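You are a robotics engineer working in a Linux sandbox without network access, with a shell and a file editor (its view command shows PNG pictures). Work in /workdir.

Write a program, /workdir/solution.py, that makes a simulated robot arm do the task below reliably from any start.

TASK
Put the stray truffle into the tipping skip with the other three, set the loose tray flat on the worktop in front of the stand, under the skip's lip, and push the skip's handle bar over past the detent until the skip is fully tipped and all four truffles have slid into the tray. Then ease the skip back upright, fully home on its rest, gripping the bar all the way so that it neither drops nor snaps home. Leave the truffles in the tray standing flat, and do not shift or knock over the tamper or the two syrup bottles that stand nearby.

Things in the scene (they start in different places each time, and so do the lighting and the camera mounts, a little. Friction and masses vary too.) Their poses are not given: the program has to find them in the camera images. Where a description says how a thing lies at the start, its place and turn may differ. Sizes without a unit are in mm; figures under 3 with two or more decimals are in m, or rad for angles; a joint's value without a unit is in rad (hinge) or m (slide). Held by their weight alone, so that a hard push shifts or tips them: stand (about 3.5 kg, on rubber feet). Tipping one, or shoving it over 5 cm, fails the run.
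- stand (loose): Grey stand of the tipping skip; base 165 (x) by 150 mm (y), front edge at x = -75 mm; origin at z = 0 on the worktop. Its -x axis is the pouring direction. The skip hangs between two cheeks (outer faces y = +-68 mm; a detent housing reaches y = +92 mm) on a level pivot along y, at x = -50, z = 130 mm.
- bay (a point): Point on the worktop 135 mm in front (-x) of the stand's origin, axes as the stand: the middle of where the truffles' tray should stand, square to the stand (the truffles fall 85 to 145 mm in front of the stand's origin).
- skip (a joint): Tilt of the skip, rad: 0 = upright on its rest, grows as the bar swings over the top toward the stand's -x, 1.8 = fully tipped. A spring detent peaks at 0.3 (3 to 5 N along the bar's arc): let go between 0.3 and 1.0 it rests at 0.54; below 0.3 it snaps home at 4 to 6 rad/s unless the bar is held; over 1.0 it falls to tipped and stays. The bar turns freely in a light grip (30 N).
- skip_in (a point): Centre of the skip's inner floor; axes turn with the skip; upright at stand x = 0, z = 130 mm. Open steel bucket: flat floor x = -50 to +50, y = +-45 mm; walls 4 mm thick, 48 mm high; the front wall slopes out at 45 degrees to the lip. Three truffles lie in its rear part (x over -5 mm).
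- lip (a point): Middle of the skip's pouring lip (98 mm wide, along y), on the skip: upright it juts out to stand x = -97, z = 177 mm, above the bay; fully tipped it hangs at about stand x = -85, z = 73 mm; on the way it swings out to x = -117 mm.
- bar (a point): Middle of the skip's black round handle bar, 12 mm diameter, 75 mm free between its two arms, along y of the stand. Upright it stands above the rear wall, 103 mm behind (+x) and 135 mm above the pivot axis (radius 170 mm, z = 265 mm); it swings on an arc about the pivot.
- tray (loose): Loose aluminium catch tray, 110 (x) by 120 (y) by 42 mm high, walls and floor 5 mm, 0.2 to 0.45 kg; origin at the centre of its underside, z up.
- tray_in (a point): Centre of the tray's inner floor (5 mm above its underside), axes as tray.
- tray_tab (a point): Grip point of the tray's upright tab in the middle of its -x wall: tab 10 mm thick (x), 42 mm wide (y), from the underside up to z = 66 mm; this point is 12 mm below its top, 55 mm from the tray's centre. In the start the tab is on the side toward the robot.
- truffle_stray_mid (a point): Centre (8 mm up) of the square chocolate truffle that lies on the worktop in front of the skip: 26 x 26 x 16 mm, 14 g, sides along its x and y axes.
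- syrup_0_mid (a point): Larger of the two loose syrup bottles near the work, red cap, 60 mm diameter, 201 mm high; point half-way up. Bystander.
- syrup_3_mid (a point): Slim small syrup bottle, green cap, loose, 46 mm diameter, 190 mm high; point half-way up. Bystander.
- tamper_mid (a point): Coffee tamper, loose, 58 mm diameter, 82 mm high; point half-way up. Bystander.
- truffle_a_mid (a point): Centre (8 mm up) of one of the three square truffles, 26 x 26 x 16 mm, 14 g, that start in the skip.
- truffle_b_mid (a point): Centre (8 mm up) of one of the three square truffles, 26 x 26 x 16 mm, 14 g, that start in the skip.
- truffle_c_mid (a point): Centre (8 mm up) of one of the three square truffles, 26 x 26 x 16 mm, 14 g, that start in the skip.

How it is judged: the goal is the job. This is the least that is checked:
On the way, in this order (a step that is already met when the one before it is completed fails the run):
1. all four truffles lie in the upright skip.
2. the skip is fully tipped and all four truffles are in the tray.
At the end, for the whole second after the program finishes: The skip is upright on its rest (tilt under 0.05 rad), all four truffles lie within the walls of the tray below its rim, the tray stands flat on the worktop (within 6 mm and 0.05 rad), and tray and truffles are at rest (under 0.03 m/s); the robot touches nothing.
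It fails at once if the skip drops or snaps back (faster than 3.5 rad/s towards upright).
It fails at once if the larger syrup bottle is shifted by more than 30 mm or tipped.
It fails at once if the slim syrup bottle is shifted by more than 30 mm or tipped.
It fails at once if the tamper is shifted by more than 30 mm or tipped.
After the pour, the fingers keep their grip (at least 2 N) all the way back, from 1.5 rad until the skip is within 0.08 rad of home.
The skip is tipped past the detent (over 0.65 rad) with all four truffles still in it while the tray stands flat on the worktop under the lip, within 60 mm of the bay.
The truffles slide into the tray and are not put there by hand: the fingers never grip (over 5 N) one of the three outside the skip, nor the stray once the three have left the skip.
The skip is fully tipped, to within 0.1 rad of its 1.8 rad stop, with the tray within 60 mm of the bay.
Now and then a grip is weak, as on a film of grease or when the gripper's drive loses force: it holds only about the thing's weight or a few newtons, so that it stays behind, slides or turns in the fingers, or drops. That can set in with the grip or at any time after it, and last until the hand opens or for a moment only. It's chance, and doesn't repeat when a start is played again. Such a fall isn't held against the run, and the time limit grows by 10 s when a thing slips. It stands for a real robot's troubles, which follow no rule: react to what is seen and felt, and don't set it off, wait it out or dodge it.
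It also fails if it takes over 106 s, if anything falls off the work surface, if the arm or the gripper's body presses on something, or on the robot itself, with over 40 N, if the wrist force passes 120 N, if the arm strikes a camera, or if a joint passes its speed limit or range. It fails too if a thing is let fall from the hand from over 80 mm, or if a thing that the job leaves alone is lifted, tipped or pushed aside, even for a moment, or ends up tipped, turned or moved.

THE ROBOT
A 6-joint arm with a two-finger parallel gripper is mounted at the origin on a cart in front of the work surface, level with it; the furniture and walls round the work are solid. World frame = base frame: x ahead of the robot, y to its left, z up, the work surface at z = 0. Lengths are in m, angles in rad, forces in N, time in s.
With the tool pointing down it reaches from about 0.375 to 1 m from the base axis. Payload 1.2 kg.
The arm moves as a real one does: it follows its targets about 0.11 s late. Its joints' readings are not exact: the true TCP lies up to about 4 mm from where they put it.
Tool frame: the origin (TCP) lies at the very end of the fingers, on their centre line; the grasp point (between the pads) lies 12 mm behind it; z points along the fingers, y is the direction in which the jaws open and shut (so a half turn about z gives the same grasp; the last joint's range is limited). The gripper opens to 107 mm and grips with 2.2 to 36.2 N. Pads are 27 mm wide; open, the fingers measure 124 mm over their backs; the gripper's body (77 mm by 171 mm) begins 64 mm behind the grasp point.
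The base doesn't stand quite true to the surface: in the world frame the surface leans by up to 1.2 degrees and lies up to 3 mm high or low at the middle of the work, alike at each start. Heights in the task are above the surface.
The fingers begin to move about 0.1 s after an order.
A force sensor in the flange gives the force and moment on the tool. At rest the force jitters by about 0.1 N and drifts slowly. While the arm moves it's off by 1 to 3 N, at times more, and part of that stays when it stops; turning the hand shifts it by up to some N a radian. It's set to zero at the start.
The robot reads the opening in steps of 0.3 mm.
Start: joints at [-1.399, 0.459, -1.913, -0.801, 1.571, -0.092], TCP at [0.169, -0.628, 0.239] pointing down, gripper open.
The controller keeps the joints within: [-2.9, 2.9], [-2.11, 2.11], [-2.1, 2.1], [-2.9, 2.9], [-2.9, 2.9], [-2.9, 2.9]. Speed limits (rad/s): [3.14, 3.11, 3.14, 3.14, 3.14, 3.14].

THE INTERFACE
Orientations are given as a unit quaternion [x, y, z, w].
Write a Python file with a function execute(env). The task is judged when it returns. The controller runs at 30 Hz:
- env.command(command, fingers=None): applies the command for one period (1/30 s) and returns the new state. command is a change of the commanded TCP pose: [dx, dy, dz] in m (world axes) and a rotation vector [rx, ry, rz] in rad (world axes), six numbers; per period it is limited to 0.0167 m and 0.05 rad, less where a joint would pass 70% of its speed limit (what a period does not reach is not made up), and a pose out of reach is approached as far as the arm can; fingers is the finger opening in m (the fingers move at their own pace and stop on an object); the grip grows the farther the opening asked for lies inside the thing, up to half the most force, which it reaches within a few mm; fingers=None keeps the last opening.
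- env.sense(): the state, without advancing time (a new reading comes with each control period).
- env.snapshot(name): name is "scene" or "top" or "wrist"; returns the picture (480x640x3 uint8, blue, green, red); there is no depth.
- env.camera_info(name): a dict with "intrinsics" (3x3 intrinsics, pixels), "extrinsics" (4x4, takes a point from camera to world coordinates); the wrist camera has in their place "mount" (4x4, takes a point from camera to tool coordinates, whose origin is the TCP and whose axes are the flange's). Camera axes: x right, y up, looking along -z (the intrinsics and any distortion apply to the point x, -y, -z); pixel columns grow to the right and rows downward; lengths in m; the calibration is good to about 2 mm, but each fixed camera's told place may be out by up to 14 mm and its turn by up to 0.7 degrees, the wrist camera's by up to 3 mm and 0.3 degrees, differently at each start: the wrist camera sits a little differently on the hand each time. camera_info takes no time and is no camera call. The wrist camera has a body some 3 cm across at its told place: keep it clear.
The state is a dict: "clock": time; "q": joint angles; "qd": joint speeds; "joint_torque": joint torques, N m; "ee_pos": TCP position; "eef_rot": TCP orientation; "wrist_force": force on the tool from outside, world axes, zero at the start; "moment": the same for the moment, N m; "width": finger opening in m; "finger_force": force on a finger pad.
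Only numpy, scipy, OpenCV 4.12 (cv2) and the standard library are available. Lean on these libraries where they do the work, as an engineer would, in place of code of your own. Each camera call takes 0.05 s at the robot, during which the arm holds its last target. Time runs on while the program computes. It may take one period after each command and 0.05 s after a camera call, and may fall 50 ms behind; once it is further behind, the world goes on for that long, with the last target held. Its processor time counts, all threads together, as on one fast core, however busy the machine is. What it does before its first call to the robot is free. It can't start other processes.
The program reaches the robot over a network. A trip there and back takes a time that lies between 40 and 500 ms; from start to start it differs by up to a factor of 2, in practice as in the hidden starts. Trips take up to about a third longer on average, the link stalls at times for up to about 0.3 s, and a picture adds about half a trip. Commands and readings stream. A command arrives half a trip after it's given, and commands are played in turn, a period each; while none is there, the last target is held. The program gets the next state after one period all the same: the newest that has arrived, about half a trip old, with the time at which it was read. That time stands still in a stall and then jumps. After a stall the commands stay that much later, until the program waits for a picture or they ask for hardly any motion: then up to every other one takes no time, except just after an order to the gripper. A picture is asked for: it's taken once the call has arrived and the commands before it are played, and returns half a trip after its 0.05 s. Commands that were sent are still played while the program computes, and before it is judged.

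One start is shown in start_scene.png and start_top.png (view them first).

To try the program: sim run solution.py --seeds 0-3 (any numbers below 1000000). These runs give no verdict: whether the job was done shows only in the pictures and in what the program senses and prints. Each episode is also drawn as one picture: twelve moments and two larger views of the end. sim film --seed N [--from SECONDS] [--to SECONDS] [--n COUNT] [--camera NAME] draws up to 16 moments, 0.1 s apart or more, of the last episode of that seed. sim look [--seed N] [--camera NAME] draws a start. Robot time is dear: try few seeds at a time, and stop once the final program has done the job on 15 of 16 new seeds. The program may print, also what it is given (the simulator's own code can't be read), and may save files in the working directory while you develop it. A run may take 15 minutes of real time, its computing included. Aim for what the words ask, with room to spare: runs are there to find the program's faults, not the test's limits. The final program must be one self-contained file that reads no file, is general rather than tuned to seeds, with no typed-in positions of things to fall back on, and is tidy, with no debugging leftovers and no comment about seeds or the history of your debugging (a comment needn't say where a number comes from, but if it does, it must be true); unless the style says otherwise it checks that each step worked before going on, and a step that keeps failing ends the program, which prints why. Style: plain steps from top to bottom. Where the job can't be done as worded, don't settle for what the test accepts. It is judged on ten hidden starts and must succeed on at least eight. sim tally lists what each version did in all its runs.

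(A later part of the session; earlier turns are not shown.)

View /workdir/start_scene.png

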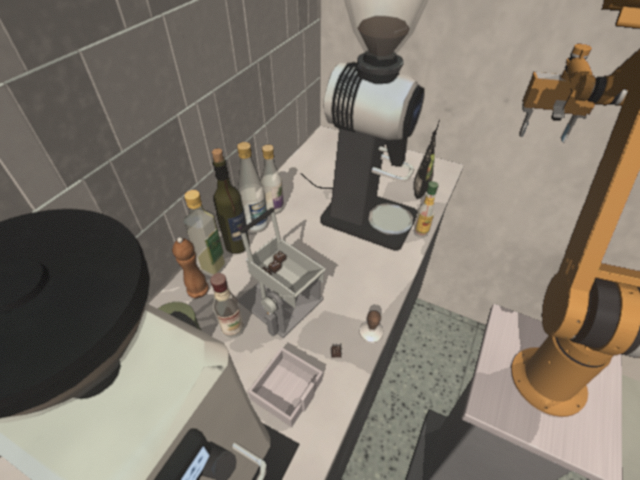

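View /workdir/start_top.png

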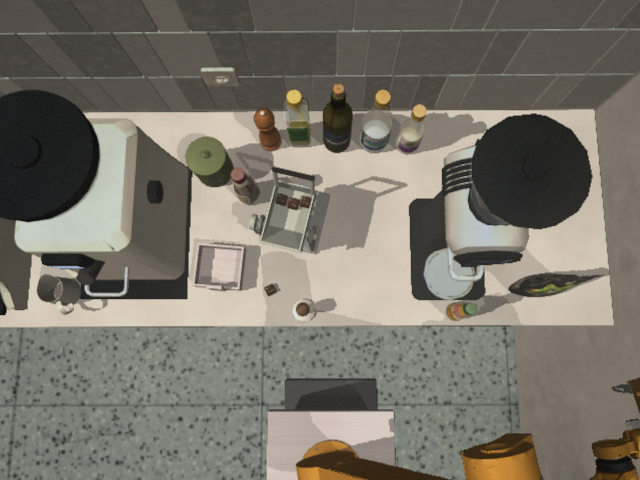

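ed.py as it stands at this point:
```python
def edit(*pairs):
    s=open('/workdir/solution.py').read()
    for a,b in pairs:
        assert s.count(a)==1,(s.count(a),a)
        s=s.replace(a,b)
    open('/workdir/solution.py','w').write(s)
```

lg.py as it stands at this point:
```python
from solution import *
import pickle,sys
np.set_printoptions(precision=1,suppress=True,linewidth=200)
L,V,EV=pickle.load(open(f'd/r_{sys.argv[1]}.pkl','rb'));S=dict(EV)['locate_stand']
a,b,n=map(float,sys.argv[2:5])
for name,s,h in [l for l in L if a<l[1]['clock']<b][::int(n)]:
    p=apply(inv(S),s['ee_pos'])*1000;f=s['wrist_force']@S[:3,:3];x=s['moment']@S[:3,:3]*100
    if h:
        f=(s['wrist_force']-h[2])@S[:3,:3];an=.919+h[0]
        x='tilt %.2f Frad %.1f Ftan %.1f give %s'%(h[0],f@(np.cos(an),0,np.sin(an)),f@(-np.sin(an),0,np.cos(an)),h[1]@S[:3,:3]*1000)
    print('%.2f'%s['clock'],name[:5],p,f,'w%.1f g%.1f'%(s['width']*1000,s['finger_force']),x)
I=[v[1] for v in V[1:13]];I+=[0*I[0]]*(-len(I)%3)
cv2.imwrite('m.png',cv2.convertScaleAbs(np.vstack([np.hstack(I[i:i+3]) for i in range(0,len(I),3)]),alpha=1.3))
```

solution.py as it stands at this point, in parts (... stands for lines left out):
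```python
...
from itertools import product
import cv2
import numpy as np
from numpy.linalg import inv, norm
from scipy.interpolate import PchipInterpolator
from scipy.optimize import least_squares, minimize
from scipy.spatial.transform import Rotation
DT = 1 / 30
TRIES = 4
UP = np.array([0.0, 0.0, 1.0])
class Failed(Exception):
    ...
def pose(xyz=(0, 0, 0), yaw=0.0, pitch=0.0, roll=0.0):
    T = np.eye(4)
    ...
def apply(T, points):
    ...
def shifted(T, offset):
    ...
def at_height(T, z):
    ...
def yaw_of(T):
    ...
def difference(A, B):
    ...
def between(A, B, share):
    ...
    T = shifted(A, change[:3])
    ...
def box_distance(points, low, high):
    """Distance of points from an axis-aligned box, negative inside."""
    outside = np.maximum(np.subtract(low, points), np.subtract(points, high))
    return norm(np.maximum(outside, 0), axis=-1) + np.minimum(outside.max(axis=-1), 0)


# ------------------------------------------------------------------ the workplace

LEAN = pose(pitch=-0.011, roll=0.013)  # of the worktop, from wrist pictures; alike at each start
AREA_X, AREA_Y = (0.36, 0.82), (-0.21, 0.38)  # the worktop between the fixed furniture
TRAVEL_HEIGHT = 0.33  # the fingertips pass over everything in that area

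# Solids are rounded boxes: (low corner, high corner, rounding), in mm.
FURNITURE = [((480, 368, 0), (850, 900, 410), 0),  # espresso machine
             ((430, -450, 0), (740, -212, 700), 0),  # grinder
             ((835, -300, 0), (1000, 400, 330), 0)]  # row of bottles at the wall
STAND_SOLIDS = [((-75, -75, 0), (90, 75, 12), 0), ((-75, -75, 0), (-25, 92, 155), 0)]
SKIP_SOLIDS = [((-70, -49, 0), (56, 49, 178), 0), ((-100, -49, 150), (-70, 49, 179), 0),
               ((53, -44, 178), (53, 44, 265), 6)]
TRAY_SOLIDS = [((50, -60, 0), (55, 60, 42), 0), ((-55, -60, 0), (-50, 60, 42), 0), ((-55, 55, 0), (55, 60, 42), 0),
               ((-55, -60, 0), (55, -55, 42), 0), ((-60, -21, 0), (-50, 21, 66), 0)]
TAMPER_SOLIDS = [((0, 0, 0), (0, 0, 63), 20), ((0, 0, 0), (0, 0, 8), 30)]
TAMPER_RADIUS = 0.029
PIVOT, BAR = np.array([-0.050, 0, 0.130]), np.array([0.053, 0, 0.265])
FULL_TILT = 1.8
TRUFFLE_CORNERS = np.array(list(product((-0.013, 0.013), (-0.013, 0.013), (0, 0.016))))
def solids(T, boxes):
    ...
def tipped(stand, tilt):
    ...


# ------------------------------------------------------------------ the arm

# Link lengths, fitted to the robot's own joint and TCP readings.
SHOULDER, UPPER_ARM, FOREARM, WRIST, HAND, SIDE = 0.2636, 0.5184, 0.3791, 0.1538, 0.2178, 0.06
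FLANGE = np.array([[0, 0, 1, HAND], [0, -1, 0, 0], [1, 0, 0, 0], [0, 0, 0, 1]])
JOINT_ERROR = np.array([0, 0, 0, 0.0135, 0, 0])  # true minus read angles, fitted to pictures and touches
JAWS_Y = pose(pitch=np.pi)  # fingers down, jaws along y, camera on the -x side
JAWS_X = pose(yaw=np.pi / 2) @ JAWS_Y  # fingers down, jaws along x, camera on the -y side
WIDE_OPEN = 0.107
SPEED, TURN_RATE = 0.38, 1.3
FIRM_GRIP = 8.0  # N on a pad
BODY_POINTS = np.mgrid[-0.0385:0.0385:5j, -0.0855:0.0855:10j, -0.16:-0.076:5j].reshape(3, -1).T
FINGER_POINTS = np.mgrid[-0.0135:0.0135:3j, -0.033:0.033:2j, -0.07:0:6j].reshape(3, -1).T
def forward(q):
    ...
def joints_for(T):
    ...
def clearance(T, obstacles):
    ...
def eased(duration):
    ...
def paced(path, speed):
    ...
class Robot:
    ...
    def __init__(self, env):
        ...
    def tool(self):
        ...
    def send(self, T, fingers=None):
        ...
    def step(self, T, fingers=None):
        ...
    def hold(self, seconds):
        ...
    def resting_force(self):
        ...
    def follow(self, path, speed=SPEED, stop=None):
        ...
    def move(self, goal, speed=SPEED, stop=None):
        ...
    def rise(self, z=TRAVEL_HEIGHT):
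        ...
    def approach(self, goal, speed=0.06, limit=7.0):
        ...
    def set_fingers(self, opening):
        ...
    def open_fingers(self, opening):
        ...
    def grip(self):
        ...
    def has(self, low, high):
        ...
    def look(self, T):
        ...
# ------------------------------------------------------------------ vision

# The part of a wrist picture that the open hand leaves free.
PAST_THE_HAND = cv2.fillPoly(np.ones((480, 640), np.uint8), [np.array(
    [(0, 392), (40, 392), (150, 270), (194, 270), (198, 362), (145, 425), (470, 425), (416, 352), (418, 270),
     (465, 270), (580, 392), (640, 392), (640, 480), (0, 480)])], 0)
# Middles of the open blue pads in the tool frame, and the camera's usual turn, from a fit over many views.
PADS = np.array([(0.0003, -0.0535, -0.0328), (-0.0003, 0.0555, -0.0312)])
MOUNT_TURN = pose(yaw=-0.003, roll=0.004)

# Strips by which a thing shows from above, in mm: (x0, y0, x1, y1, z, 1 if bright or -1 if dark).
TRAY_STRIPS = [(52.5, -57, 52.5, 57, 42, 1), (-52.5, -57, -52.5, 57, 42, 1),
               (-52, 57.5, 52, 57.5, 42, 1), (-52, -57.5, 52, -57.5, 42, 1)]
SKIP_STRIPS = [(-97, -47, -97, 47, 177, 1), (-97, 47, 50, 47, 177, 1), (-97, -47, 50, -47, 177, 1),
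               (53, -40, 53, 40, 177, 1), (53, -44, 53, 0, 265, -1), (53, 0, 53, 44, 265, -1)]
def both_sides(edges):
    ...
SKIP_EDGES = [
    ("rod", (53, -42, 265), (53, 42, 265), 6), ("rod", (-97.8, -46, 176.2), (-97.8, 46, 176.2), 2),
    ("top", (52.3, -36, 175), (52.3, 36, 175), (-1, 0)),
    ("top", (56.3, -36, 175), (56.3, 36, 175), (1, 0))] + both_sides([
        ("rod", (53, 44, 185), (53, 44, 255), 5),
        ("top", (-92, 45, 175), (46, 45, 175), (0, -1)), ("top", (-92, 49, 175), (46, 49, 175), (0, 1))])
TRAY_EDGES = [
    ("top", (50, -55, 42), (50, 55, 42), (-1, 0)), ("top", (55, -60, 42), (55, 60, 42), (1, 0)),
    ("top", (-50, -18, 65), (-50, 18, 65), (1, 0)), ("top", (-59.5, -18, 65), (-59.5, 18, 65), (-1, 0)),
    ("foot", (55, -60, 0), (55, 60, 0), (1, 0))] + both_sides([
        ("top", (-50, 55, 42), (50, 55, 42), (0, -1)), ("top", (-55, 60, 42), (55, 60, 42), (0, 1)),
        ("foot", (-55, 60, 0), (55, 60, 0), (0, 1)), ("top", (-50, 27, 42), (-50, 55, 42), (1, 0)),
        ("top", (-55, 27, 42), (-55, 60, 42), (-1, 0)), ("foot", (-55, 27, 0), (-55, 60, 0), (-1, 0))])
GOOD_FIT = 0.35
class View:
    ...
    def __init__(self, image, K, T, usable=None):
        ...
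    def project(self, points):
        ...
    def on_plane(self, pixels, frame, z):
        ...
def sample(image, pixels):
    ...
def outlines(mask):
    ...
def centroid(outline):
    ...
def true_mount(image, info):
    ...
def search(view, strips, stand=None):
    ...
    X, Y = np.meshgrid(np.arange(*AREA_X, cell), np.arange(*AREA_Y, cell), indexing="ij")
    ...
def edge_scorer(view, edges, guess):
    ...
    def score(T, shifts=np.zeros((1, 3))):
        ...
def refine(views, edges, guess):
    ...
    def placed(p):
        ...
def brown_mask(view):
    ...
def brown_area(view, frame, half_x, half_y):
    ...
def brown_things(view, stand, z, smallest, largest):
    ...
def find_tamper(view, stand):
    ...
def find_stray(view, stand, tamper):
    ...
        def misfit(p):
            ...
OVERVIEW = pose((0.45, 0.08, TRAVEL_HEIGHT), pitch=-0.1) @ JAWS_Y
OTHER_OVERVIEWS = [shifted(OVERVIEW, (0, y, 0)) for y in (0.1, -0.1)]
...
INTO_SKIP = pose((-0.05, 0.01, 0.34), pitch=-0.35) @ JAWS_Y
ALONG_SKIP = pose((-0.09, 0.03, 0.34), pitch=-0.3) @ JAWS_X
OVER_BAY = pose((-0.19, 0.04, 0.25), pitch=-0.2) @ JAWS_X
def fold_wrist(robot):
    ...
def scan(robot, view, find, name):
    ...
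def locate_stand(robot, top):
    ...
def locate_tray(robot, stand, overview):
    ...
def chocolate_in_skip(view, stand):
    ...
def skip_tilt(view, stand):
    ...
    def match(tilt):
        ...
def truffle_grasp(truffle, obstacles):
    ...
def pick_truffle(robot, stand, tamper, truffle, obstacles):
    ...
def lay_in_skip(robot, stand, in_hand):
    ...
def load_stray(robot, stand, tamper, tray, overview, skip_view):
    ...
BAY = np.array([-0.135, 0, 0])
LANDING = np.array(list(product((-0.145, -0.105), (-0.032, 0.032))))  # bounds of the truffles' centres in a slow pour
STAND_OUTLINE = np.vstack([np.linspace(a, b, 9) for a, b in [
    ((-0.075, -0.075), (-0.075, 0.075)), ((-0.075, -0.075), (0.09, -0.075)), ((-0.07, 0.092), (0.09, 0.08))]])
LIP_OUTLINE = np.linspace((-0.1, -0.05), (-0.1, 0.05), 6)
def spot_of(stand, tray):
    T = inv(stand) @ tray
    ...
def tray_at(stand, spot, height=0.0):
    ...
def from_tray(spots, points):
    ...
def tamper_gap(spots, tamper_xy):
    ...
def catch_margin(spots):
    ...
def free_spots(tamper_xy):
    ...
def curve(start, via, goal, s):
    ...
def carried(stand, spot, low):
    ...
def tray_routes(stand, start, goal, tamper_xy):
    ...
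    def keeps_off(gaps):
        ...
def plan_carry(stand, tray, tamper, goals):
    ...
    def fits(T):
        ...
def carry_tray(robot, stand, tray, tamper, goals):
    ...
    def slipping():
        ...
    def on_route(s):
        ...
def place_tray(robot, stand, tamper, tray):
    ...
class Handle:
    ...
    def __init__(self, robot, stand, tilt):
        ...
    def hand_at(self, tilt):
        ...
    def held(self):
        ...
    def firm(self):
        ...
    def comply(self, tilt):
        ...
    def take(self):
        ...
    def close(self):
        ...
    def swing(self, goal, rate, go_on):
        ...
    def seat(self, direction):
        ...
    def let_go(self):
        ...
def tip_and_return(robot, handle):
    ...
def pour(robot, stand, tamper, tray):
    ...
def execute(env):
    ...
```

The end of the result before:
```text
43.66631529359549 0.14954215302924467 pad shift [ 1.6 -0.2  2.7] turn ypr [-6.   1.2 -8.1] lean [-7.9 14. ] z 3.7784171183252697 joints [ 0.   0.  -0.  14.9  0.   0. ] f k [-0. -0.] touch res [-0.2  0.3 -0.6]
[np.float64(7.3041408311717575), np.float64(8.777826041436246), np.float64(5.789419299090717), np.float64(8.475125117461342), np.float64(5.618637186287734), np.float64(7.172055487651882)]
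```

```bash
cd /workdir; python3 - <<'E'
from ed import edit
edit(("0.0135, 0, 0])","0.0145, 0, 0])"),("(0.0003, -0.0535, -0.0328), (-0.0003, 0.0555, -0.0312)","(0.0019, -0.0537, -0.0301), (0.0013, 0.0553, -0.0285)"),
("pose(yaw=-0.003, roll=0.004)","pose(yaw=-0.009, pitch=0.001, roll=-0.004)"),("pitch=-0.011, roll=0.013)  # of the worktop, from wrist pictures;","pitch=-0.008, roll=0.014)  # of the worktop, fitted to pictures and touches;"))
E
python3 t3.py | grep -E 'tamper| [ST] '; bash run.sh 3; bash run.sh 44
```

```text
 S [636.398  85.967   6.125] 0.1307635217163644 0.5563322249099965
 S [636.517  85.991   5.997] 0.13056867432413768 0.5562349500240703
 T [-130.253  201.714   -4.963] 0.377809535807063 0.5175093995846712
 T [-130.272  201.708   -4.943] 0.3779995175958981 0.5174552177152592
 tamper [-179.099   68.621   -0.   ] stray (array([-193.446,  -25.489]), np.float64(0.52)) [922, 454]
 tamper [-183.054   65.584   -0.   ] stray (array([-190.968,  -27.646]), np.float64(0.5)) [754, 457]
 tamper [-180.802   68.773   -0.   ] stray (array([-195.829,  -25.333]), np.float64(0.53)) [1105, 452]
 S [670.303  27.631   2.732] -0.0920206594474912 0.6073641255184635
 S [670.303  27.631   2.732] -0.0920206594474912 0.6073641255184635
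 T [-89.335 220.006   0.613] 0.2873176389477034 0.5594786937874558
 T [-107.09   213.245   -0.055] 0.2746285539352354 0.3647054395511849
 tamper [-230.401  113.673    0.   ] stray (array([-192.93 ,  -31.061]), np.float64(0.01)) [474, 960]
 tamper False stray (array([-190.051,  -33.939]), np.float64(1.56)) [438]
 tamper [-231.752  113.534    0.   ] stray (array([-194.471,  -31.76 ]), np.float64(1.57)) [1184, 472]
 S [639.051  78.992   5.93 ] 0.23186766167063785 0.5501283519889875
 S [639.059  79.019   5.908] 0.2313578005835282 0.5495817775419005
 T [ -9.255 205.552   0.952] 0.09885524259068709 0.4103100633108695
 T [ -9.174 205.496   0.943] 0.1007759837206832 0.40981654158505554
 tamper [-170.128  164.079   -0.   ] stray (array([-189.762,   25.245]), np.float64(1.29)) [454, 974]
 tamper False stray (array([-190.761,   22.647]), np.float64(1.3)) [459]
 tamper False stray (array([-193.026,   25.117]), np.float64(1.28)) [428]
 S [669.132  -3.758   3.051] -0.15226990175074454 0.6057699727200392
 S [669.083  -3.778   3.163] -0.1527177629721646 0.6058421833924098
 T [ 89.12  160.356  -8.382] 0.26602855321799435 0.17425513664017045
 T [-240.046  213.249   -1.02 ] -0.4478591900662116 0.3932034265891801
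 tamper [-279.423   92.865    0.   ] stray (array([-187.406,  -14.162]), np.float64(0.69)) [470, 899]
 tamper [-280.761   91.063    0.   ] stray (array([-186.115,  -16.298]), np.float64(0.75)) [1250, 442]
 tamper [-280.886   92.404    0.   ] stray (array([-189.296,  -14.841]), np.float64(0.72)) [464, 1027]
 S [659.276  62.467   4.517] 0.014221409247183316 0.5473129061503585
 S [659.281  62.454   4.583] 0.014304354302757378 0.5474347730229865
 T [-146.196  158.017    0.466] 0.49064506995640894 0.5444365234424208
 T [-146.232  158.021    0.55 ] 0.4905341518737061 0.5444145314337261
 tamper [-252.056  113.465   -0.   ] stray (array([-188.103,   27.722]), np.float64(0.93)) [413, 918]
 tamper [-254.068  112.237   -0.   ] stray (array([-187.917,   26.39 ]), np.float64(1.04)) [1235, 477]
 tamper [-255.963  110.415   -0.   ] stray (array([-190.965,   27.071]), np.float64(0.99)) [433, 892]
seed 3: ran (71.67 s, 3.4 s of it while the program computed)
  peaks (forces smoothed over 0.04 s; joint_speed as a share of its limit): {'wrist_N': 11.58, 'joint_speed': 0.47}
  printed:
    11.2 refine [0.6305 0.0858 0.0061] y0.131 z[-0.01 -0.01] | 0.54622
    11.6 refine [0.6305 0.0858 0.0061] y0.131 z[-0.01 -0.01] | 0.54622
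    11.6 find_tamper [0.4432 0.1305 0.0052] y0.131 z[-0.01 -0.01]
    11.7 chocolate_in_skip 0.00225
    11.7 find_stray [0.4405 0.0353 0.0038] y0.507 z[-0.01 -0.01]
    13.3 find_stray [0.4399 0.034  0.0038] y0.537 z[-0.01 -0.01]
    23.0 chocolate_in_skip 0.00297
    The stray truffle is in the skip.
    25.5 refine [0.4749 0.2678 0.0044] y0.376 z[-0.01 -0.01] | 0.58035
    25.6 refine [0.4749 0.2677 0.0045] y0.376 z[-0.01 -0.01] | 0.58025
    25.9 plan_carry [-0.055  0.     0.036] y-1.571 z[0. 0.] | [-0.1388  0.1683 -0.6023] | [-0.147 -0.024  0.15 ] | False
    33.6 approach False
    36.6 refine [0.4829 0.0523 0.0006] y0.421 z[-0.01 -0.01] | 0.57930
    36.6 refine [0.4829 0.0523 0.0007] y0.421 z[-0.01 -0.01] | 0.58258
    The tray is not under the lip yet; taking a new grip.
    36.8 plan_carry [-0.055  0.     0.036] y-1.571 z[0. 0.] | [-0.1989 -0.039  -0.1797] | [-0.147 -0.024  0.15 ] | True
    46.5 refine [0.4866 0.0421 0.0011] y0.275 z[-0.01 -0.01] | 0.53564
    46.5 refine [0.4867 0.0421 0.0009] y0.275 z[-0.01 -0.01] | 0.53570
    The tray stands under the lip.
    50.6 take None
    52.8 swing True
    58.4 swing True
    63.6 swing True
    65.8 swing True
    70.2 skip_tilt -0.01000
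    70.2 chocolate_in_skip 0.00000
    70.3 find_stray [0.4829 0.0824 0.0048] y-0.052 z[-0.01 -0.01]
    The truffles are in the tray and the skip is home.
    spot [-0.1483 -0.0247  0.1439] tamper [-0.1798  0.0687  0.    ]
    log 09a1
seed 3 drawn, picture: /workdir/pics/film_11_3.png
1 run
seed 44: stopped at 36.91 s: the arm or the gripper's body pressed on something with over 40 N (arm forearm on grinder_single_c1) (36.91 s, 2.21 s of it while the program computed)
  peaks (forces smoothed over 0.04 s; joint_speed as a share of its limit): {'wrist_N': 19.99, 'joint_speed': 0.48}
  printed:
    11.9 refine [ 0.6244 -0.0426  0.0039] y0.325 z[-0.01 -0.01] | 0.59095
    12.2 refine [ 0.6243 -0.0426  0.0041] y0.325 z[-0.01 -0.01] | 0.59082
    12.2 find_tamper [0.4136 0.165  0.0051] y0.325 z[-0.01 -0.01]
    12.4 chocolate_in_skip 0.00226
    12.4 find_stray [ 0.4221 -0.0506  0.0022] y0.430 z[-0.01 -0.01]
    14.2 find_stray [ 0.4217 -0.0519  0.0022] y0.385 z[-0.01 -0.01]
    24.4 chocolate_in_skip 0.00295
    The stray truffle is in the skip.
    26.8 refine [0.5337 0.2271 0.0064] y-0.163 z[-0.01 -0.01] | 0.54375
    26.9 refine [0.5351 0.228  0.0006] y-0.163 z[-0.01 -0.01] | 0.54998
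    27.1 plan_carry [-0.055  -0.0024  0.0362] y-1.571 z[ 0.   -0.15] | [-0.2287  0.0624 -0.6437] | [-0.139  0.     0.   ] | False
    35.6 approach False
    log 9f25
seed 44 drawn, picture: /workdir/pics/film_12_44.png
1 run
```

View /workdir/pics/film_12_44.png

```bash
cd /workdir; python3 lg.py 9f25 30.5 37 4; python3 - <<'E'
import pickle,kin,numpy as np
L,V,EV=pickle.load(open('d/r_9f25.pkl','rb'))
for n,s,h in L[-120::5]: print(s['clock'],s['q'],s['joint_torque'][:3],*kin.fk(s['q'],[.2636,0,.5184,.3791,.1538,.2178,0,0,.06])[1][1:3])
E
python3 lg.py 09a1 29.5 35 4;python3 lg.py 09a1 58 60.5 5; python3 lg.py 09a1 65.5 68 5
```

View /workdir/m.png

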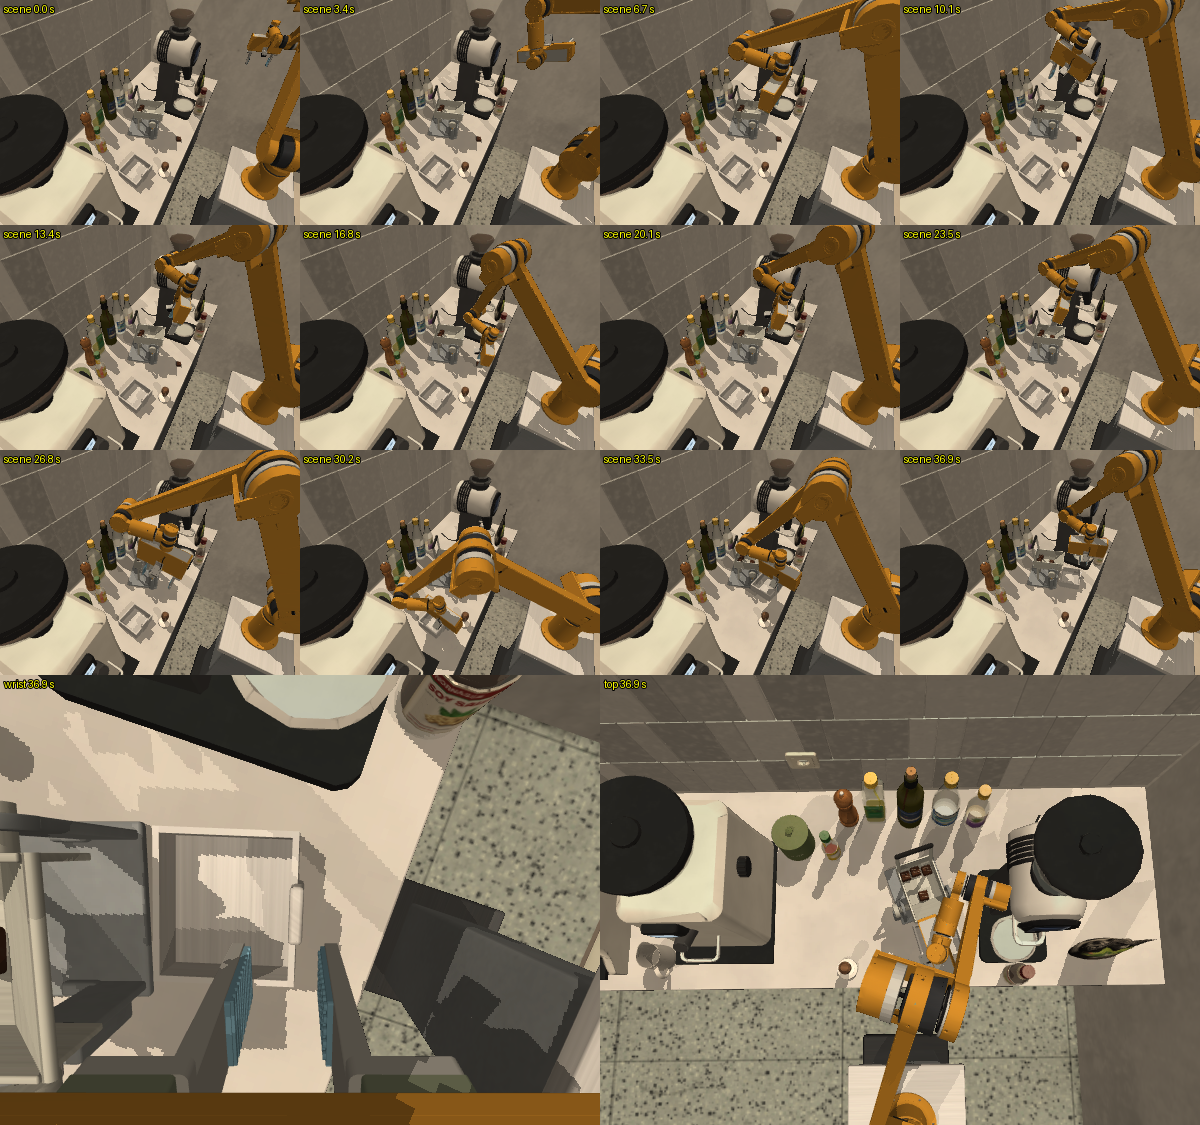

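```text
30.52 grip [-45.3 308.9  33.5] [ 0.4 -1.1 -0.1] w10.0 g18.1 [14.2 12.2 -0.1]
30.63 grip [-45.3 308.9  33.5] [ 0.5 -0.9 -0. ] w10.0 g18.1 [15.1 13.3 -0.6]
30.77 place [-45.3 308.9  33.5] [ 0.4 -1.1 -0.3] w10.0 g18.1 [14.4 15.3 -1. ]
30.92 place [-45.3 308.9  33.5] [ 0.  -1.3 -0.7] w10.0 g18.1 [13.8 19.8 -1.9]
31.04 place [-45.1 309.   35.7] [-0.1 -0.8 -4.4] w10.0 g18.1 [25.4  9.3 -1.9]
31.16 place [-45.2 309.1  47.3] [ 0.3 -0.8 -4.9] w10.0 g18.1 [26.1  9.4 -0.6]
31.32 place [-44.8 309.3  70.7] [ 0.4 -1.1 -3.8] w10.0 g18.1 [26.2  8.4 -2.8]
31.45 place [-45.2 309.2  90.3] [ 0.5 -0.9 -3.8] w10.0 g18.1 [25.3  8.9 -1.8]
31.58 place [-45.1 309.  109.7] [ 1. -1. -4.] w10.0 g18.1 [26.   8.6 -2.3]
31.70 place [-45.1 308.9 126.7] [-0.2 -0.5 -3.5] w10.0 g18.1 [25.7 12.1 -1.1]
31.85 place [-45.  308.8 144.2] [ 0.3 -1.1 -3.9] w10.0 g18.1 [24.4  9.3 -2.4]
31.98 place [-44.8 308.8 151.3] [ 0.3 -0.4 -3.4] w10.0 g18.1 [24.1  8.1 -0.1]
32.10 place [-45.  308.8 151.8] [ 0.8 -0.4 -4.3] w10.0 g18.1 [27.8 11.5 -1.1]
32.23 place [-45.1 308.8 151.9] [ 0.7 -0.6 -3.9] w10.0 g18.1 [25.4  7.6 -0.2]
32.37 place [-45.1 308.7 151.8] [ 0.5 -0.5 -4.1] w10.0 g18.1 [27.5  9.7 -0.1]
32.51 place [-47.7 306.5 150.6] [ 1.5  0.6 -3.7] w10.0 g18.1 [34.5 -1.5  3. ]
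32.64 place [-59.9 295.1 150.1] [ 0.4 -0.1 -3.3] w10.0 g18.1 [31.7  2.9  2.3]
32.77 place [-76.7 277.9 151.1] [ 1.  -0.6 -3.5] w10.0 g18.1 [25.7  6.1 -0.4]
32.91 place [-96.1 257.4 151.6] [ 0.3 -1.2 -3.4] w10.0 g18.1 [25.7  5.9 -0.6]
33.02 place [-111.9  240.2  151.7] [ 1.2 -1.1 -3.6] w10.0 g18.1 [26.7  8.9  0.1]
33.17 place [-130.5  218.9  151.7] [ 0.7 -0.9 -3.7] w10.0 g18.1 [26.1  7.4 -1.3]
33.32 place [-149.4  195.6  151.8] [ 0.6 -0.6 -3.7] w10.0 g18.1 [26.2  8.5  1. ]
33.44 place [-164.3  175.6  151.9] [ 1.  -0.9 -3.5] w10.0 g18.1 [26.2  6.8 -1.1]
33.58 place [-180.   152.   151.9] [ 0.2 -0.6 -3.3] w10.0 g18.1 [25.8  8.9 -1.6]
33.71 place [-192.5  130.3  152. ] [ 0.2 -0.5 -3. ] w10.0 g18.1 [25.1  8.1 -1.3]
33.83 place [-203.   107.5  152.1] [ 0.6 -0.1 -4. ] w10.0 g18.1 [27.1 12.1 -0. ]
33.98 place [-211.8   80.5  152.3] [ 0.5 -0.5 -4.1] w10.0 g18.1 [24.2 11.7 -0.6]
34.11 place [-215.    54.3  152.6] [-0.  -0.3 -3.3] w10.0 g18.1 [24.2 18.1 -0.7]
34.25 place [-210.4   26.9  148.3] [ 0.7  0.3 -3.1] w10.0 g18.1 [19.1 18.   0. ]
34.38 appro [-202.5    7.2  140.7] [-8.8 -0.2 -1.2] w10.0 g18.2 [ 33.5 175.5  16.3]
34.51 appro [-199.3    1.9  134.9] [-18.1   0.7   0.3] w10.0 g18.2 [ 16.3 329.9  -9.1]
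34.65 appro [-198.1    1.8  133.2] [-18.2   1.4   0.1] w10.0 g18.1 [ 30.5 337.8 -38.7]
34.78 appro [-198.1    1.7  133.2] [-18.6   1.2   0.4] w10.0 g18.1 [ 27.5 341.5 -43. ]
34.92 appro [-198.1    1.7  133.2] [-18.6   1.2   0.2] w10.0 g18.1 [ 28.7 340.5 -42.9]
35.05 appro [-198.1    1.7  133.2] [-18.8   0.9   0.6] w10.0 g18.1 [ 28.2 340.9 -45.3]
35.16 appro [-198.1    1.7  133.1] [-19.3   1.3   0.9] w10.0 g18.1 [ 34.4 351.7 -44.6]
35.31 appro [-196.3    0.1  128.6] [-18.1   0.7   0.9] w10.0 g18.1 [ 25.6 326.4 -38.1]
35.45 appro [-193.3   -2.4  114.8] [-0.4  0.7 -2.9] w10.0 g18.1 [43.9  1.1 11.9]
35.58 appro [-191.3   -4.7  101.4] [ 0.  -0.1 -3.9] w10.0 g18.1 [20.2 14.8  1.2]
35.72 open_ [-192.6   -3.9   91.1] [-0.3 -0.1 -7.7] w10.0 g18.1 [24.4 19.3 -0.4]
35.84 open_ [-194.3   -2.1  109.5] [-0.6  0.5 -2.1] w10.0 g18.1 [22.5 20.5  1. ]
35.97 open_ [-192.8   -2.   116.9] [0.1 0.4 0.1] w23.8 g0.0 [10.2  0.1  1.3]
36.12 place [-192.8   -2.2  116. ] [ 0.1  0.3 -0.1] w29.8 g0.0 [9.6 1.7 0.1]
36.24 place [-193.1   -2.3  115.2] [ 0.4  0.2 -0.1] w30.1 g0.0 [9.  1.7 0.2]
36.38 place [-193.2   -2.2  115.1] [ 0.2  0.2 -0.2] w30.1 g0.0 [9.  0.2 1.4]
36.52 place [-194.3   -1.   117.8] [ 0.  -0.3 -0.9] w30.1 g0.0 [10.   1.5 -0.7]
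36.65 place [-193.7    1.3  131.3] [ 0.3 -0.6 -1.2] w30.1 g0.0 [ 9.4  0.  -0.2]
36.77 place [-191.9    1.3  146.7] [-0.1  0.7 -0.6] w30.1 g0.0 [15.6  3.6  0.1]
32.85 [ 0.3064  0.8032 -1.5143  2.441  -1.4496 -1.0754] [ -2.2338 -28.6561   4.2854] [0.3375 0.1697 0.6236] [0.6028 0.2536 0.3661]
33.0167 [ 0.2541  0.7684 -1.5939  2.3903 -1.4471 -1.1217] [ -2.1797 -28.1122   4.1461] [0.3336 0.1487 0.6363] [0.5915 0.2156 0.3666]
33.1667 [ 0.2018  0.7402 -1.6582  2.3477 -1.4445 -1.1741] [ -2.3457 -27.1193   3.9534] [0.3305 0.1289 0.6463] [0.5818 0.1803 0.3672]
33.3417 [ 0.1338  0.7108 -1.7238  2.3016 -1.4412 -1.2503] [ -2.5162 -26.1387   3.7043] [0.3272 0.1046 0.6565] [0.5712 0.1374 0.3682]
33.5083 [ 0.0617  0.6866 -1.7757  2.2619 -1.4382 -1.3403] [ -2.6113 -25.0484   3.6131] [0.3243 0.0802 0.6645] [0.562  0.0949 0.3696]
33.6667 [-0.0129  0.6676 -1.8135  2.2289 -1.4361 -1.4443] [ -2.4245 -24.193    3.751 ] [0.3217 0.0559 0.6707] [0.5542 0.0529 0.3713]
33.8333 [-0.0962  0.6529 -1.8379  2.2007 -1.4354 -1.5763] [ -2.0074 -23.1741   3.9317] [0.3192 0.0295 0.6754] [0.5478 0.0074 0.3738]
34.0167 [-0.1884  0.6458 -1.8409  2.1811 -1.4377 -1.7522] [ -0.9245 -21.8683   6.1883] [0.3177 0.0005 0.6776] [ 0.5445 -0.0427  0.3769]
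34.175 [-0.2583  0.6511 -1.8162  2.1738 -1.4447 -1.9272] [  0.9613 -10.9334   5.8345] [ 0.3191 -0.0223  0.6759] [ 0.5479 -0.0827  0.3798]
34.35 [-0.309   0.684  -1.7649  2.1682 -1.4555 -2.1171] [  2.684  -22.8055   5.5663] [ 0.3303 -0.0424  0.6654] [ 0.5609 -0.1161  0.3737]
34.5083 [-0.3184  0.7088 -1.7401  2.1759 -1.4554 -2.2096] [-14.492  -27.7032  16.5419] [ 0.3393 -0.0486  0.6571] [ 0.5692 -0.1244  0.3654]
34.6833 [-0.3179  0.7134 -1.7366  2.1764 -1.4574 -2.2238] [-12.9046 -26.4755  17.3165] [ 0.341  -0.049   0.6556] [ 0.5707 -0.1246  0.3636]
34.85 [-0.3179  0.7135 -1.7365  2.1765 -1.4574 -2.2245] [-12.7642 -26.4628  17.475 ] [ 0.341  -0.049   0.6556] [ 0.5707 -0.1246  0.3635]
35.0083 [-0.3179  0.7135 -1.7365  2.1765 -1.4574 -2.2246] [-12.6485 -26.4612  17.4011] [ 0.341  -0.049   0.6556] [ 0.5707 -0.1246  0.3635]
35.1583 [-0.3179  0.7136 -1.7365  2.1765 -1.4574 -2.2246] [-12.62   -21.0569  16.6563] [ 0.3411 -0.0491  0.6555] [ 0.5707 -0.1246  0.3635]
35.3333 [-0.3187  0.7227 -1.7366  2.1589 -1.4576 -2.2247] [ -8.554  -14.4529  11.074 ] [ 0.3444 -0.0504  0.6524] [ 0.5714 -0.1253  0.3582]
35.5167 [-0.3231  0.751  -1.7367  2.1154 -1.4662 -2.2239] [ -0.9555 -21.8109   3.1782] [ 0.3545 -0.0554  0.6426] [ 0.5732 -0.1286  0.3417]
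35.6667 [-0.3234  0.7751 -1.7403  2.088  -1.4664 -2.223 ] [ -0.6878 -35.4484   2.4877] [ 0.363  -0.0584  0.6339] [ 0.5737 -0.129   0.3267]
35.8417 [-0.3234  0.747  -1.7431  2.1186 -1.4668 -2.2228] [ -0.0015 -10.4268   4.4611] [ 0.353 -0.055  0.644] [ 0.571  -0.1281  0.3425]
36.0083 [-0.3216  0.7332 -1.7416  2.1253 -1.4669 -2.2226] [ -3.1131 -18.7287   5.2795] [ 0.3481 -0.0527  0.6488] [ 0.5705 -0.1268  0.3509]
36.1833 [-0.3221  0.7364 -1.7407  2.1255 -1.467  -2.2226] [ -2.775  -21.2439   4.6731] [ 0.3493 -0.0533  0.6477] [ 0.571  -0.1273  0.3492]
36.35 [-0.3225  0.7374 -1.7407  2.1256 -1.4671 -2.2226] [ -3.0566 -21.4889   4.8463] [ 0.3496 -0.0535  0.6473] [ 0.571  -0.1275  0.3486]
36.5167 [-0.3218  0.7341 -1.7406  2.1353 -1.4671 -2.2226] [ -6.6661 -40.0995   9.1266] [ 0.3484 -0.0529  0.6485] [ 0.5709 -0.1271  0.3506]
36.6833 [-0.3164  0.7065 -1.733   2.1718 -1.4672 -2.2226] [-20.7114 -32.8998  12.1026] [ 0.3385 -0.0477  0.6579] [ 0.5712 -0.1239  0.3685]
29.52 place [-181.1  188.1   33.6] [-0.   0.4 -0.8] w10.0 g18.1 [ 1.8 18.  -1. ]
29.67 place [-180.9  188.1   34.3] [ 0.5  0.3 -4.1] w10.0 g18.1 [-0.8 12.3  0.1]
29.78 place [-181.3  188.    42.4] [-0.   0.3 -4.7] w10.0 g18.1 [-3.3 17.5 -1.4]
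29.93 place [-181.2  188.3   63. ] [ 0.7 -0.2 -3.5] w10.0 g18.1 [-2.8 16.   0.8]
30.06 place [-180.8  188.4   81.8] [ 0.   0.1 -3.5] w10.0 g18.1 [-1.9 14.7  0.1]
30.19 place [-180.8  188.3  101.3] [-0.  -0.3 -3.7] w10.0 g18.1 [-1.3 14.1 -1.1]
30.33 place [-180.8  188.1  122. ] [-0.5 -0.6 -4.2] w10.0 g18.1 [-2.1 16.8 -0. ]
30.46 place [-180.7  188.1  139.5] [-0.2 -1.  -3.6] w10.0 g18.1 [-3.4 15.5 -0.8]
30.59 place [-180.5  188.1  150.6] [-0.2 -0.4 -2.9] w10.0 g18.1 [-1.8 13.7  0.5]
30.72 place [-180.7  188.1  151.9] [-0.3  0.4 -3.4] w10.0 g18.1 [-1.1 14.   0.2]
30.86 place [-180.9  188.   151.8] [-0.2  0.3 -3.5] w10.0 g18.1 [-2.2 16.3  0.1]
30.99 place [-180.9  188.   151.7] [-0.3  0.3 -3.2] w10.0 g18.1 [-1.8 15.7 -0.5]
31.12 place [-180.9  188.   151.7] [-0.1  0.  -3.4] w10.0 g18.1 [-2.4 14.2  1.6]
31.27 place [-182.6  188.   151.1] [ 0.1  0.4 -3.8] w10.0 g18.1 [ 2.2 14.4  1.3]
31.38 place [-185.2  185.   150.8] [ 1.4  1.4 -3.8] w10.0 g18.1 [11.7 15.2  2.4]
31.52 place [-187.8  165.7  150.8] [ 0.7  1.8 -4. ] w10.0 g18.1 [ 6.4 16.6 -0.1]
31.66 place [-189.2  139.6  150.3] [ 0.1 -0.1 -1.7] w10.0 g18.1 [-0.4 15.1 -2. ]
31.80 place [-191.1  112.3  143.3] [-0.2 -0.1 -3.9] w10.0 g18.1 [ 2.8 16.4 -0.8]
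31.93 place [-193.1   87.8  139.3] [-3.2  1.  -4.6] w10.0 g18.1 [22.7 84.6 -3.6]
32.07 place [-197.2   60.2  137.2] [-7.5  1.7 -3.5] w10.0 g18.1 [ 42.9 166.3  13.5]
32.20 place [-198.6   33.7  137.2] [-6.7  1.5 -4. ] w10.0 g18.1 [ 23.8 134.9  20.5]
32.33 place [-197.6    9.2  137.8] [ 0.2  5.4 -3.9] w10.3 g18.5 [112.   25.4  55.2]
32.45 appro [-198.4  -13.6  137.1] [-3.   5.9 -3.2] w13.5 g20.8 [128.7  71.1  68.9]
32.59 appro [-199.5  -28.8  136.6] [-4.2  6.1 -3. ] w16.0 g22.4 [133.9  94.6  75.6]
32.73 appro [-199.7  -30.8  136.6] [-4.6  7.8 -2.4] w16.0 g23.2 [148.3  98.5  78.6]
32.85 appro [-199.7  -30.8  136.6] [-4.8  7.7 -2.5] w16.0 g22.9 [144.9  98.4  79.3]
33.00 appro [-199.7  -30.8  136.6] [-4.6  7.6 -2.3] w16.0 g22.9 [144.8  98.9  78.8]
33.12 appro [-199.7  -30.8  136.6] [-4.7  7.8 -2.4] w16.0 g22.9 [143.3  98.3  79.1]
33.27 appro [-199.3  -30.9  134. ] [-3.6  7.8 -1.1] w16.0 g23.4 [146.9  70.5  81.2]
33.39 appro [-198.9  -30.9  124.9] [-3.3  7.  -1.3] w16.0 g23.6 [143.7  62.8  82.8]
33.52 appro [-197.8  -33.8  112.2] [ 1.2 -7.8 -1.2] w11.4 g18.4 [-146.2  -18.9  -48.9]
33.66 open_ [-198.   -33.2   98.4] [ 0.7  0.5 -4.8] w10.0 g18.1 [-0.6 13.8  1.2]
33.79 open_ [-199.6  -32.7  107.4] [-0.1  0.  -3.2] w10.0 g18.1 [-0.9 18.3 -0.1]
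33.92 open_ [-197.6  -32.9  115.5] [-0.  -0.2 -0.6] w19.8 g0.0 [ 0.2  1.  -0.8]
34.06 open_ [-197.7  -32.9  115.1] [ 0.1 -0.3 -0.9] w29.3 g0.0 [1.1 1.8 0.3]
34.19 place [-198.   -32.9  114.4] [ 0.3 -0.1 -0.5] w30.1 g0.0 [-0.4  0.8  0.4]
34.33 place [-198.3  -32.8  114.3] [ 0.7  0.1 -0.6] w30.1 g0.0 [-0.2  0.9  1.5]
34.45 place [-198.8  -32.6  118.7] [ 0.2 -0.3 -1.2] w30.1 g0.0 [0.2 1.1 0.1]
34.59 place [-198.2  -32.5  135.2] [-0.3  0.  -1.3] w30.1 g0.0 [ 1.7  1.6 -2. ]
34.72 place [-197.5  -32.5  149.6] [ 0.4 -0.2 -0.2] w30.1 g0.0 [-1.3  0.4  0.6]
34.86 place [-197.5  -32.4  154.4] [ 0.4  0.1 -0.8] w30.1 g0.0 [0.3 1.6 0.1]
58.03 swing [-182.7   -0.4  205.3] [0.4 1.4 0. ] w11.4 g18.1 tilt 1.73 Frad -0.3 Ftan -0.2 give [1.2 0.  3.8]
58.20 swing [-186.3   -0.4  199.1] [0.6 1.6 0.5] w11.4 g18.1 tilt 1.77 Frad -0.3 Ftan -0.7 give [1.2 0.  3.8]
58.38 swing [-189.8   -0.4  192.6] [0.  1.4 0.4] w11.4 g18.1 tilt 1.78 Frad 0.1 Ftan -0.3 give [1.2 0.  3.8]
58.54  [-191.9   -0.4  188.5] [0.3 1.4 0.7] w11.4 g18.1 tilt 1.78 Frad -0.0 Ftan -0.7 give [1.2 0.  3.8]
58.71  [-192.1   -0.4  187.8] [-0.2  1.4 -0. ] w11.4 g18.1 tilt 1.79 Frad 0.2 Ftan 0.1 give [1.2 0.  3.8]
58.88  [-192.3   -0.4  187.4] [-0.3  1.7 -0. ] w11.4 g18.1 tilt 1.80 Frad 0.2 Ftan 0.1 give [1.2 0.  3.8]
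59.03  [-192.7   -0.4  186.5] [0.3 1.4 0.5] w11.4 g18.1 tilt 1.80 Frad -0.1 Ftan -0.6 give [1.2 0.  3.8]
59.22  [-193.    -0.4  185.9] [0.7 1.6 6.8] w11.4 g18.1 tilt 1.81 Frad 2.1 Ftan -6.5 give [1.2 0.  3.8]
59.38 swing [-193.2   -0.5  185.6] [ 0.3  1.2 10.9] w11.4 g18.1 tilt 1.79 Frad 4.3 Ftan -10.0 give [1.1 0.1 3.8]
59.54 swing [-193.6   -0.5  185.2] [0.7 1.2 9.4] w11.4 g18.1 tilt 1.76 Frad 3.7 Ftan -8.7 give [1.  0.1 4. ]
59.71 swing [-192.5   -0.5  186.7] [ 1.6  3.  -1.5] w11.4 g18.1 tilt 1.70 Frad -2.1 Ftan 0.5 give [1.  0.1 4. ]
59.88 swing [-188.7   -0.5  194.7] [ 1.8  2.7 -3.6] w11.4 g18.1 tilt 1.64 Frad -3.5 Ftan 2.0 give [1.1 0.2 4. ]
60.04 swing [-184.    -0.5  203.5] [ 0.3  1.5 -3.2] w11.4 g18.1 tilt 1.58 Frad -2.1 Ftan 2.4 give [1.1 0.3 3.9]
60.20 swing [-179.2   -0.5  211.6] [-1.3  0.9 -2.4] w11.4 g18.1 tilt 1.52 Frad -0.5 Ftan 2.7 give [1.1 0.3 3.9]
60.37 swing [-173.7   -0.4  219.6] [-4.  -0.7 -0.6] w11.4 g18.1 tilt 1.46 Frad 2.5 Ftan 3.2 give [1.1 0.3 3.9]
65.52 swing [ 50.6  -0.2 260.3] [-0.3 -0.7 -0.1] w11.4 g18.1 tilt 0.05 Frad -0.3 Ftan 0.2 give [0.5 0.1 4.9]
65.67 swing [ 54.8  -0.1 257.6] [ 0.1 -0.   0.1] w11.4 g18.1 tilt 0.03 Frad 0.1 Ftan -0.0 give [0.5 0.1 4.9]
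65.83  [ 58.8  -0.1 254.8] [0.3 0.  0.6] w11.4 g18.1 tilt 0.02 Frad 0.7 Ftan 0.1 give [0.5 0.1 4.9]
66.01  [ 60.3  -0.1 253.7] [-0.2  0.1 -0.6] w11.4 g18.1 tilt 0.02 Frad -0.6 Ftan -0.2 give [0.5 0.1 4.9]
66.17  [ 60.9  -0.1 253.4] [-1.2  0.4 -1. ] w11.4 g18.1 tilt 0.01 Frad -1.5 Ftan 0.4 give [0.5 0.1 4.9]
66.34  [ 61.8  -0.1 252.7] [-1.3  0.6 -1.2] w11.4 g18.1 tilt 0.01 Frad -1.8 Ftan 0.3 give [0.5 0.1 4.9]
66.51  [ 62.7  -0.1 252.1] [-1.4  0.4 -1. ] w11.4 g18.1 tilt 0.00 Frad -1.6 Ftan 0.5 give [0.5 0.1 4.9]
66.67  [ 63.5  -0.1 251.5] [-1.9  0.7 -0.8] w11.4 g18.1 tilt -0.01 Frad -1.8 Ftan 1.0 give [0.5 0.1 4.9]
66.84  [ 64.3  -0.2 250.9] [-1.7  0.6 -1. ] w11.4 g18.1 tilt -0.01 Frad -1.8 Ftan 0.7 give [0.5 0.1 4.9]
67.02  [ 64.8  -0.2 250.6] [-3.4  0.5  0.8] w11.4 g18.1 tilt -0.02 Frad -1.5 Ftan 3.1 give [0.4 0.1 4.9]
67.17  [ 65.   -0.1 250.4] [-6.7  0.5  3.4] w11.4 g18.1 tilt -0.01 Frad -1.5 Ftan 7.4 give [0.4 0.1 4.9]
67.34  [ 65.1  -0.1 250.4] [-7.   0.1  5.9] w11.4 g18.1 tilt -0.01 Frad 0.3 Ftan 9.1 give [0.4 0.1 4.9]
67.46 open_ [ 64.9  -0.1 250.5] [-4.8 -0.4  2.9] w11.4 g18.1 tilt -0.01 Frad -0.7 Ftan 5.5 give [0.4 0.1 4.9]
67.46 open_ [ 64.9  -0.1 250.5] [-4.8 -0.4  2.9] w11.4 g18.1 tilt -0.01 Frad -0.7 Ftan 5.5 give [0.4 0.1 4.9]
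67.85 open_ [ 66.3  -0.2 249.9] [-0.6  0.2 -0.3] w42.8 g0.0 tilt -0.01 Frad -0.6 Ftan 0.3 give [0.4 0.1 4.9]
```

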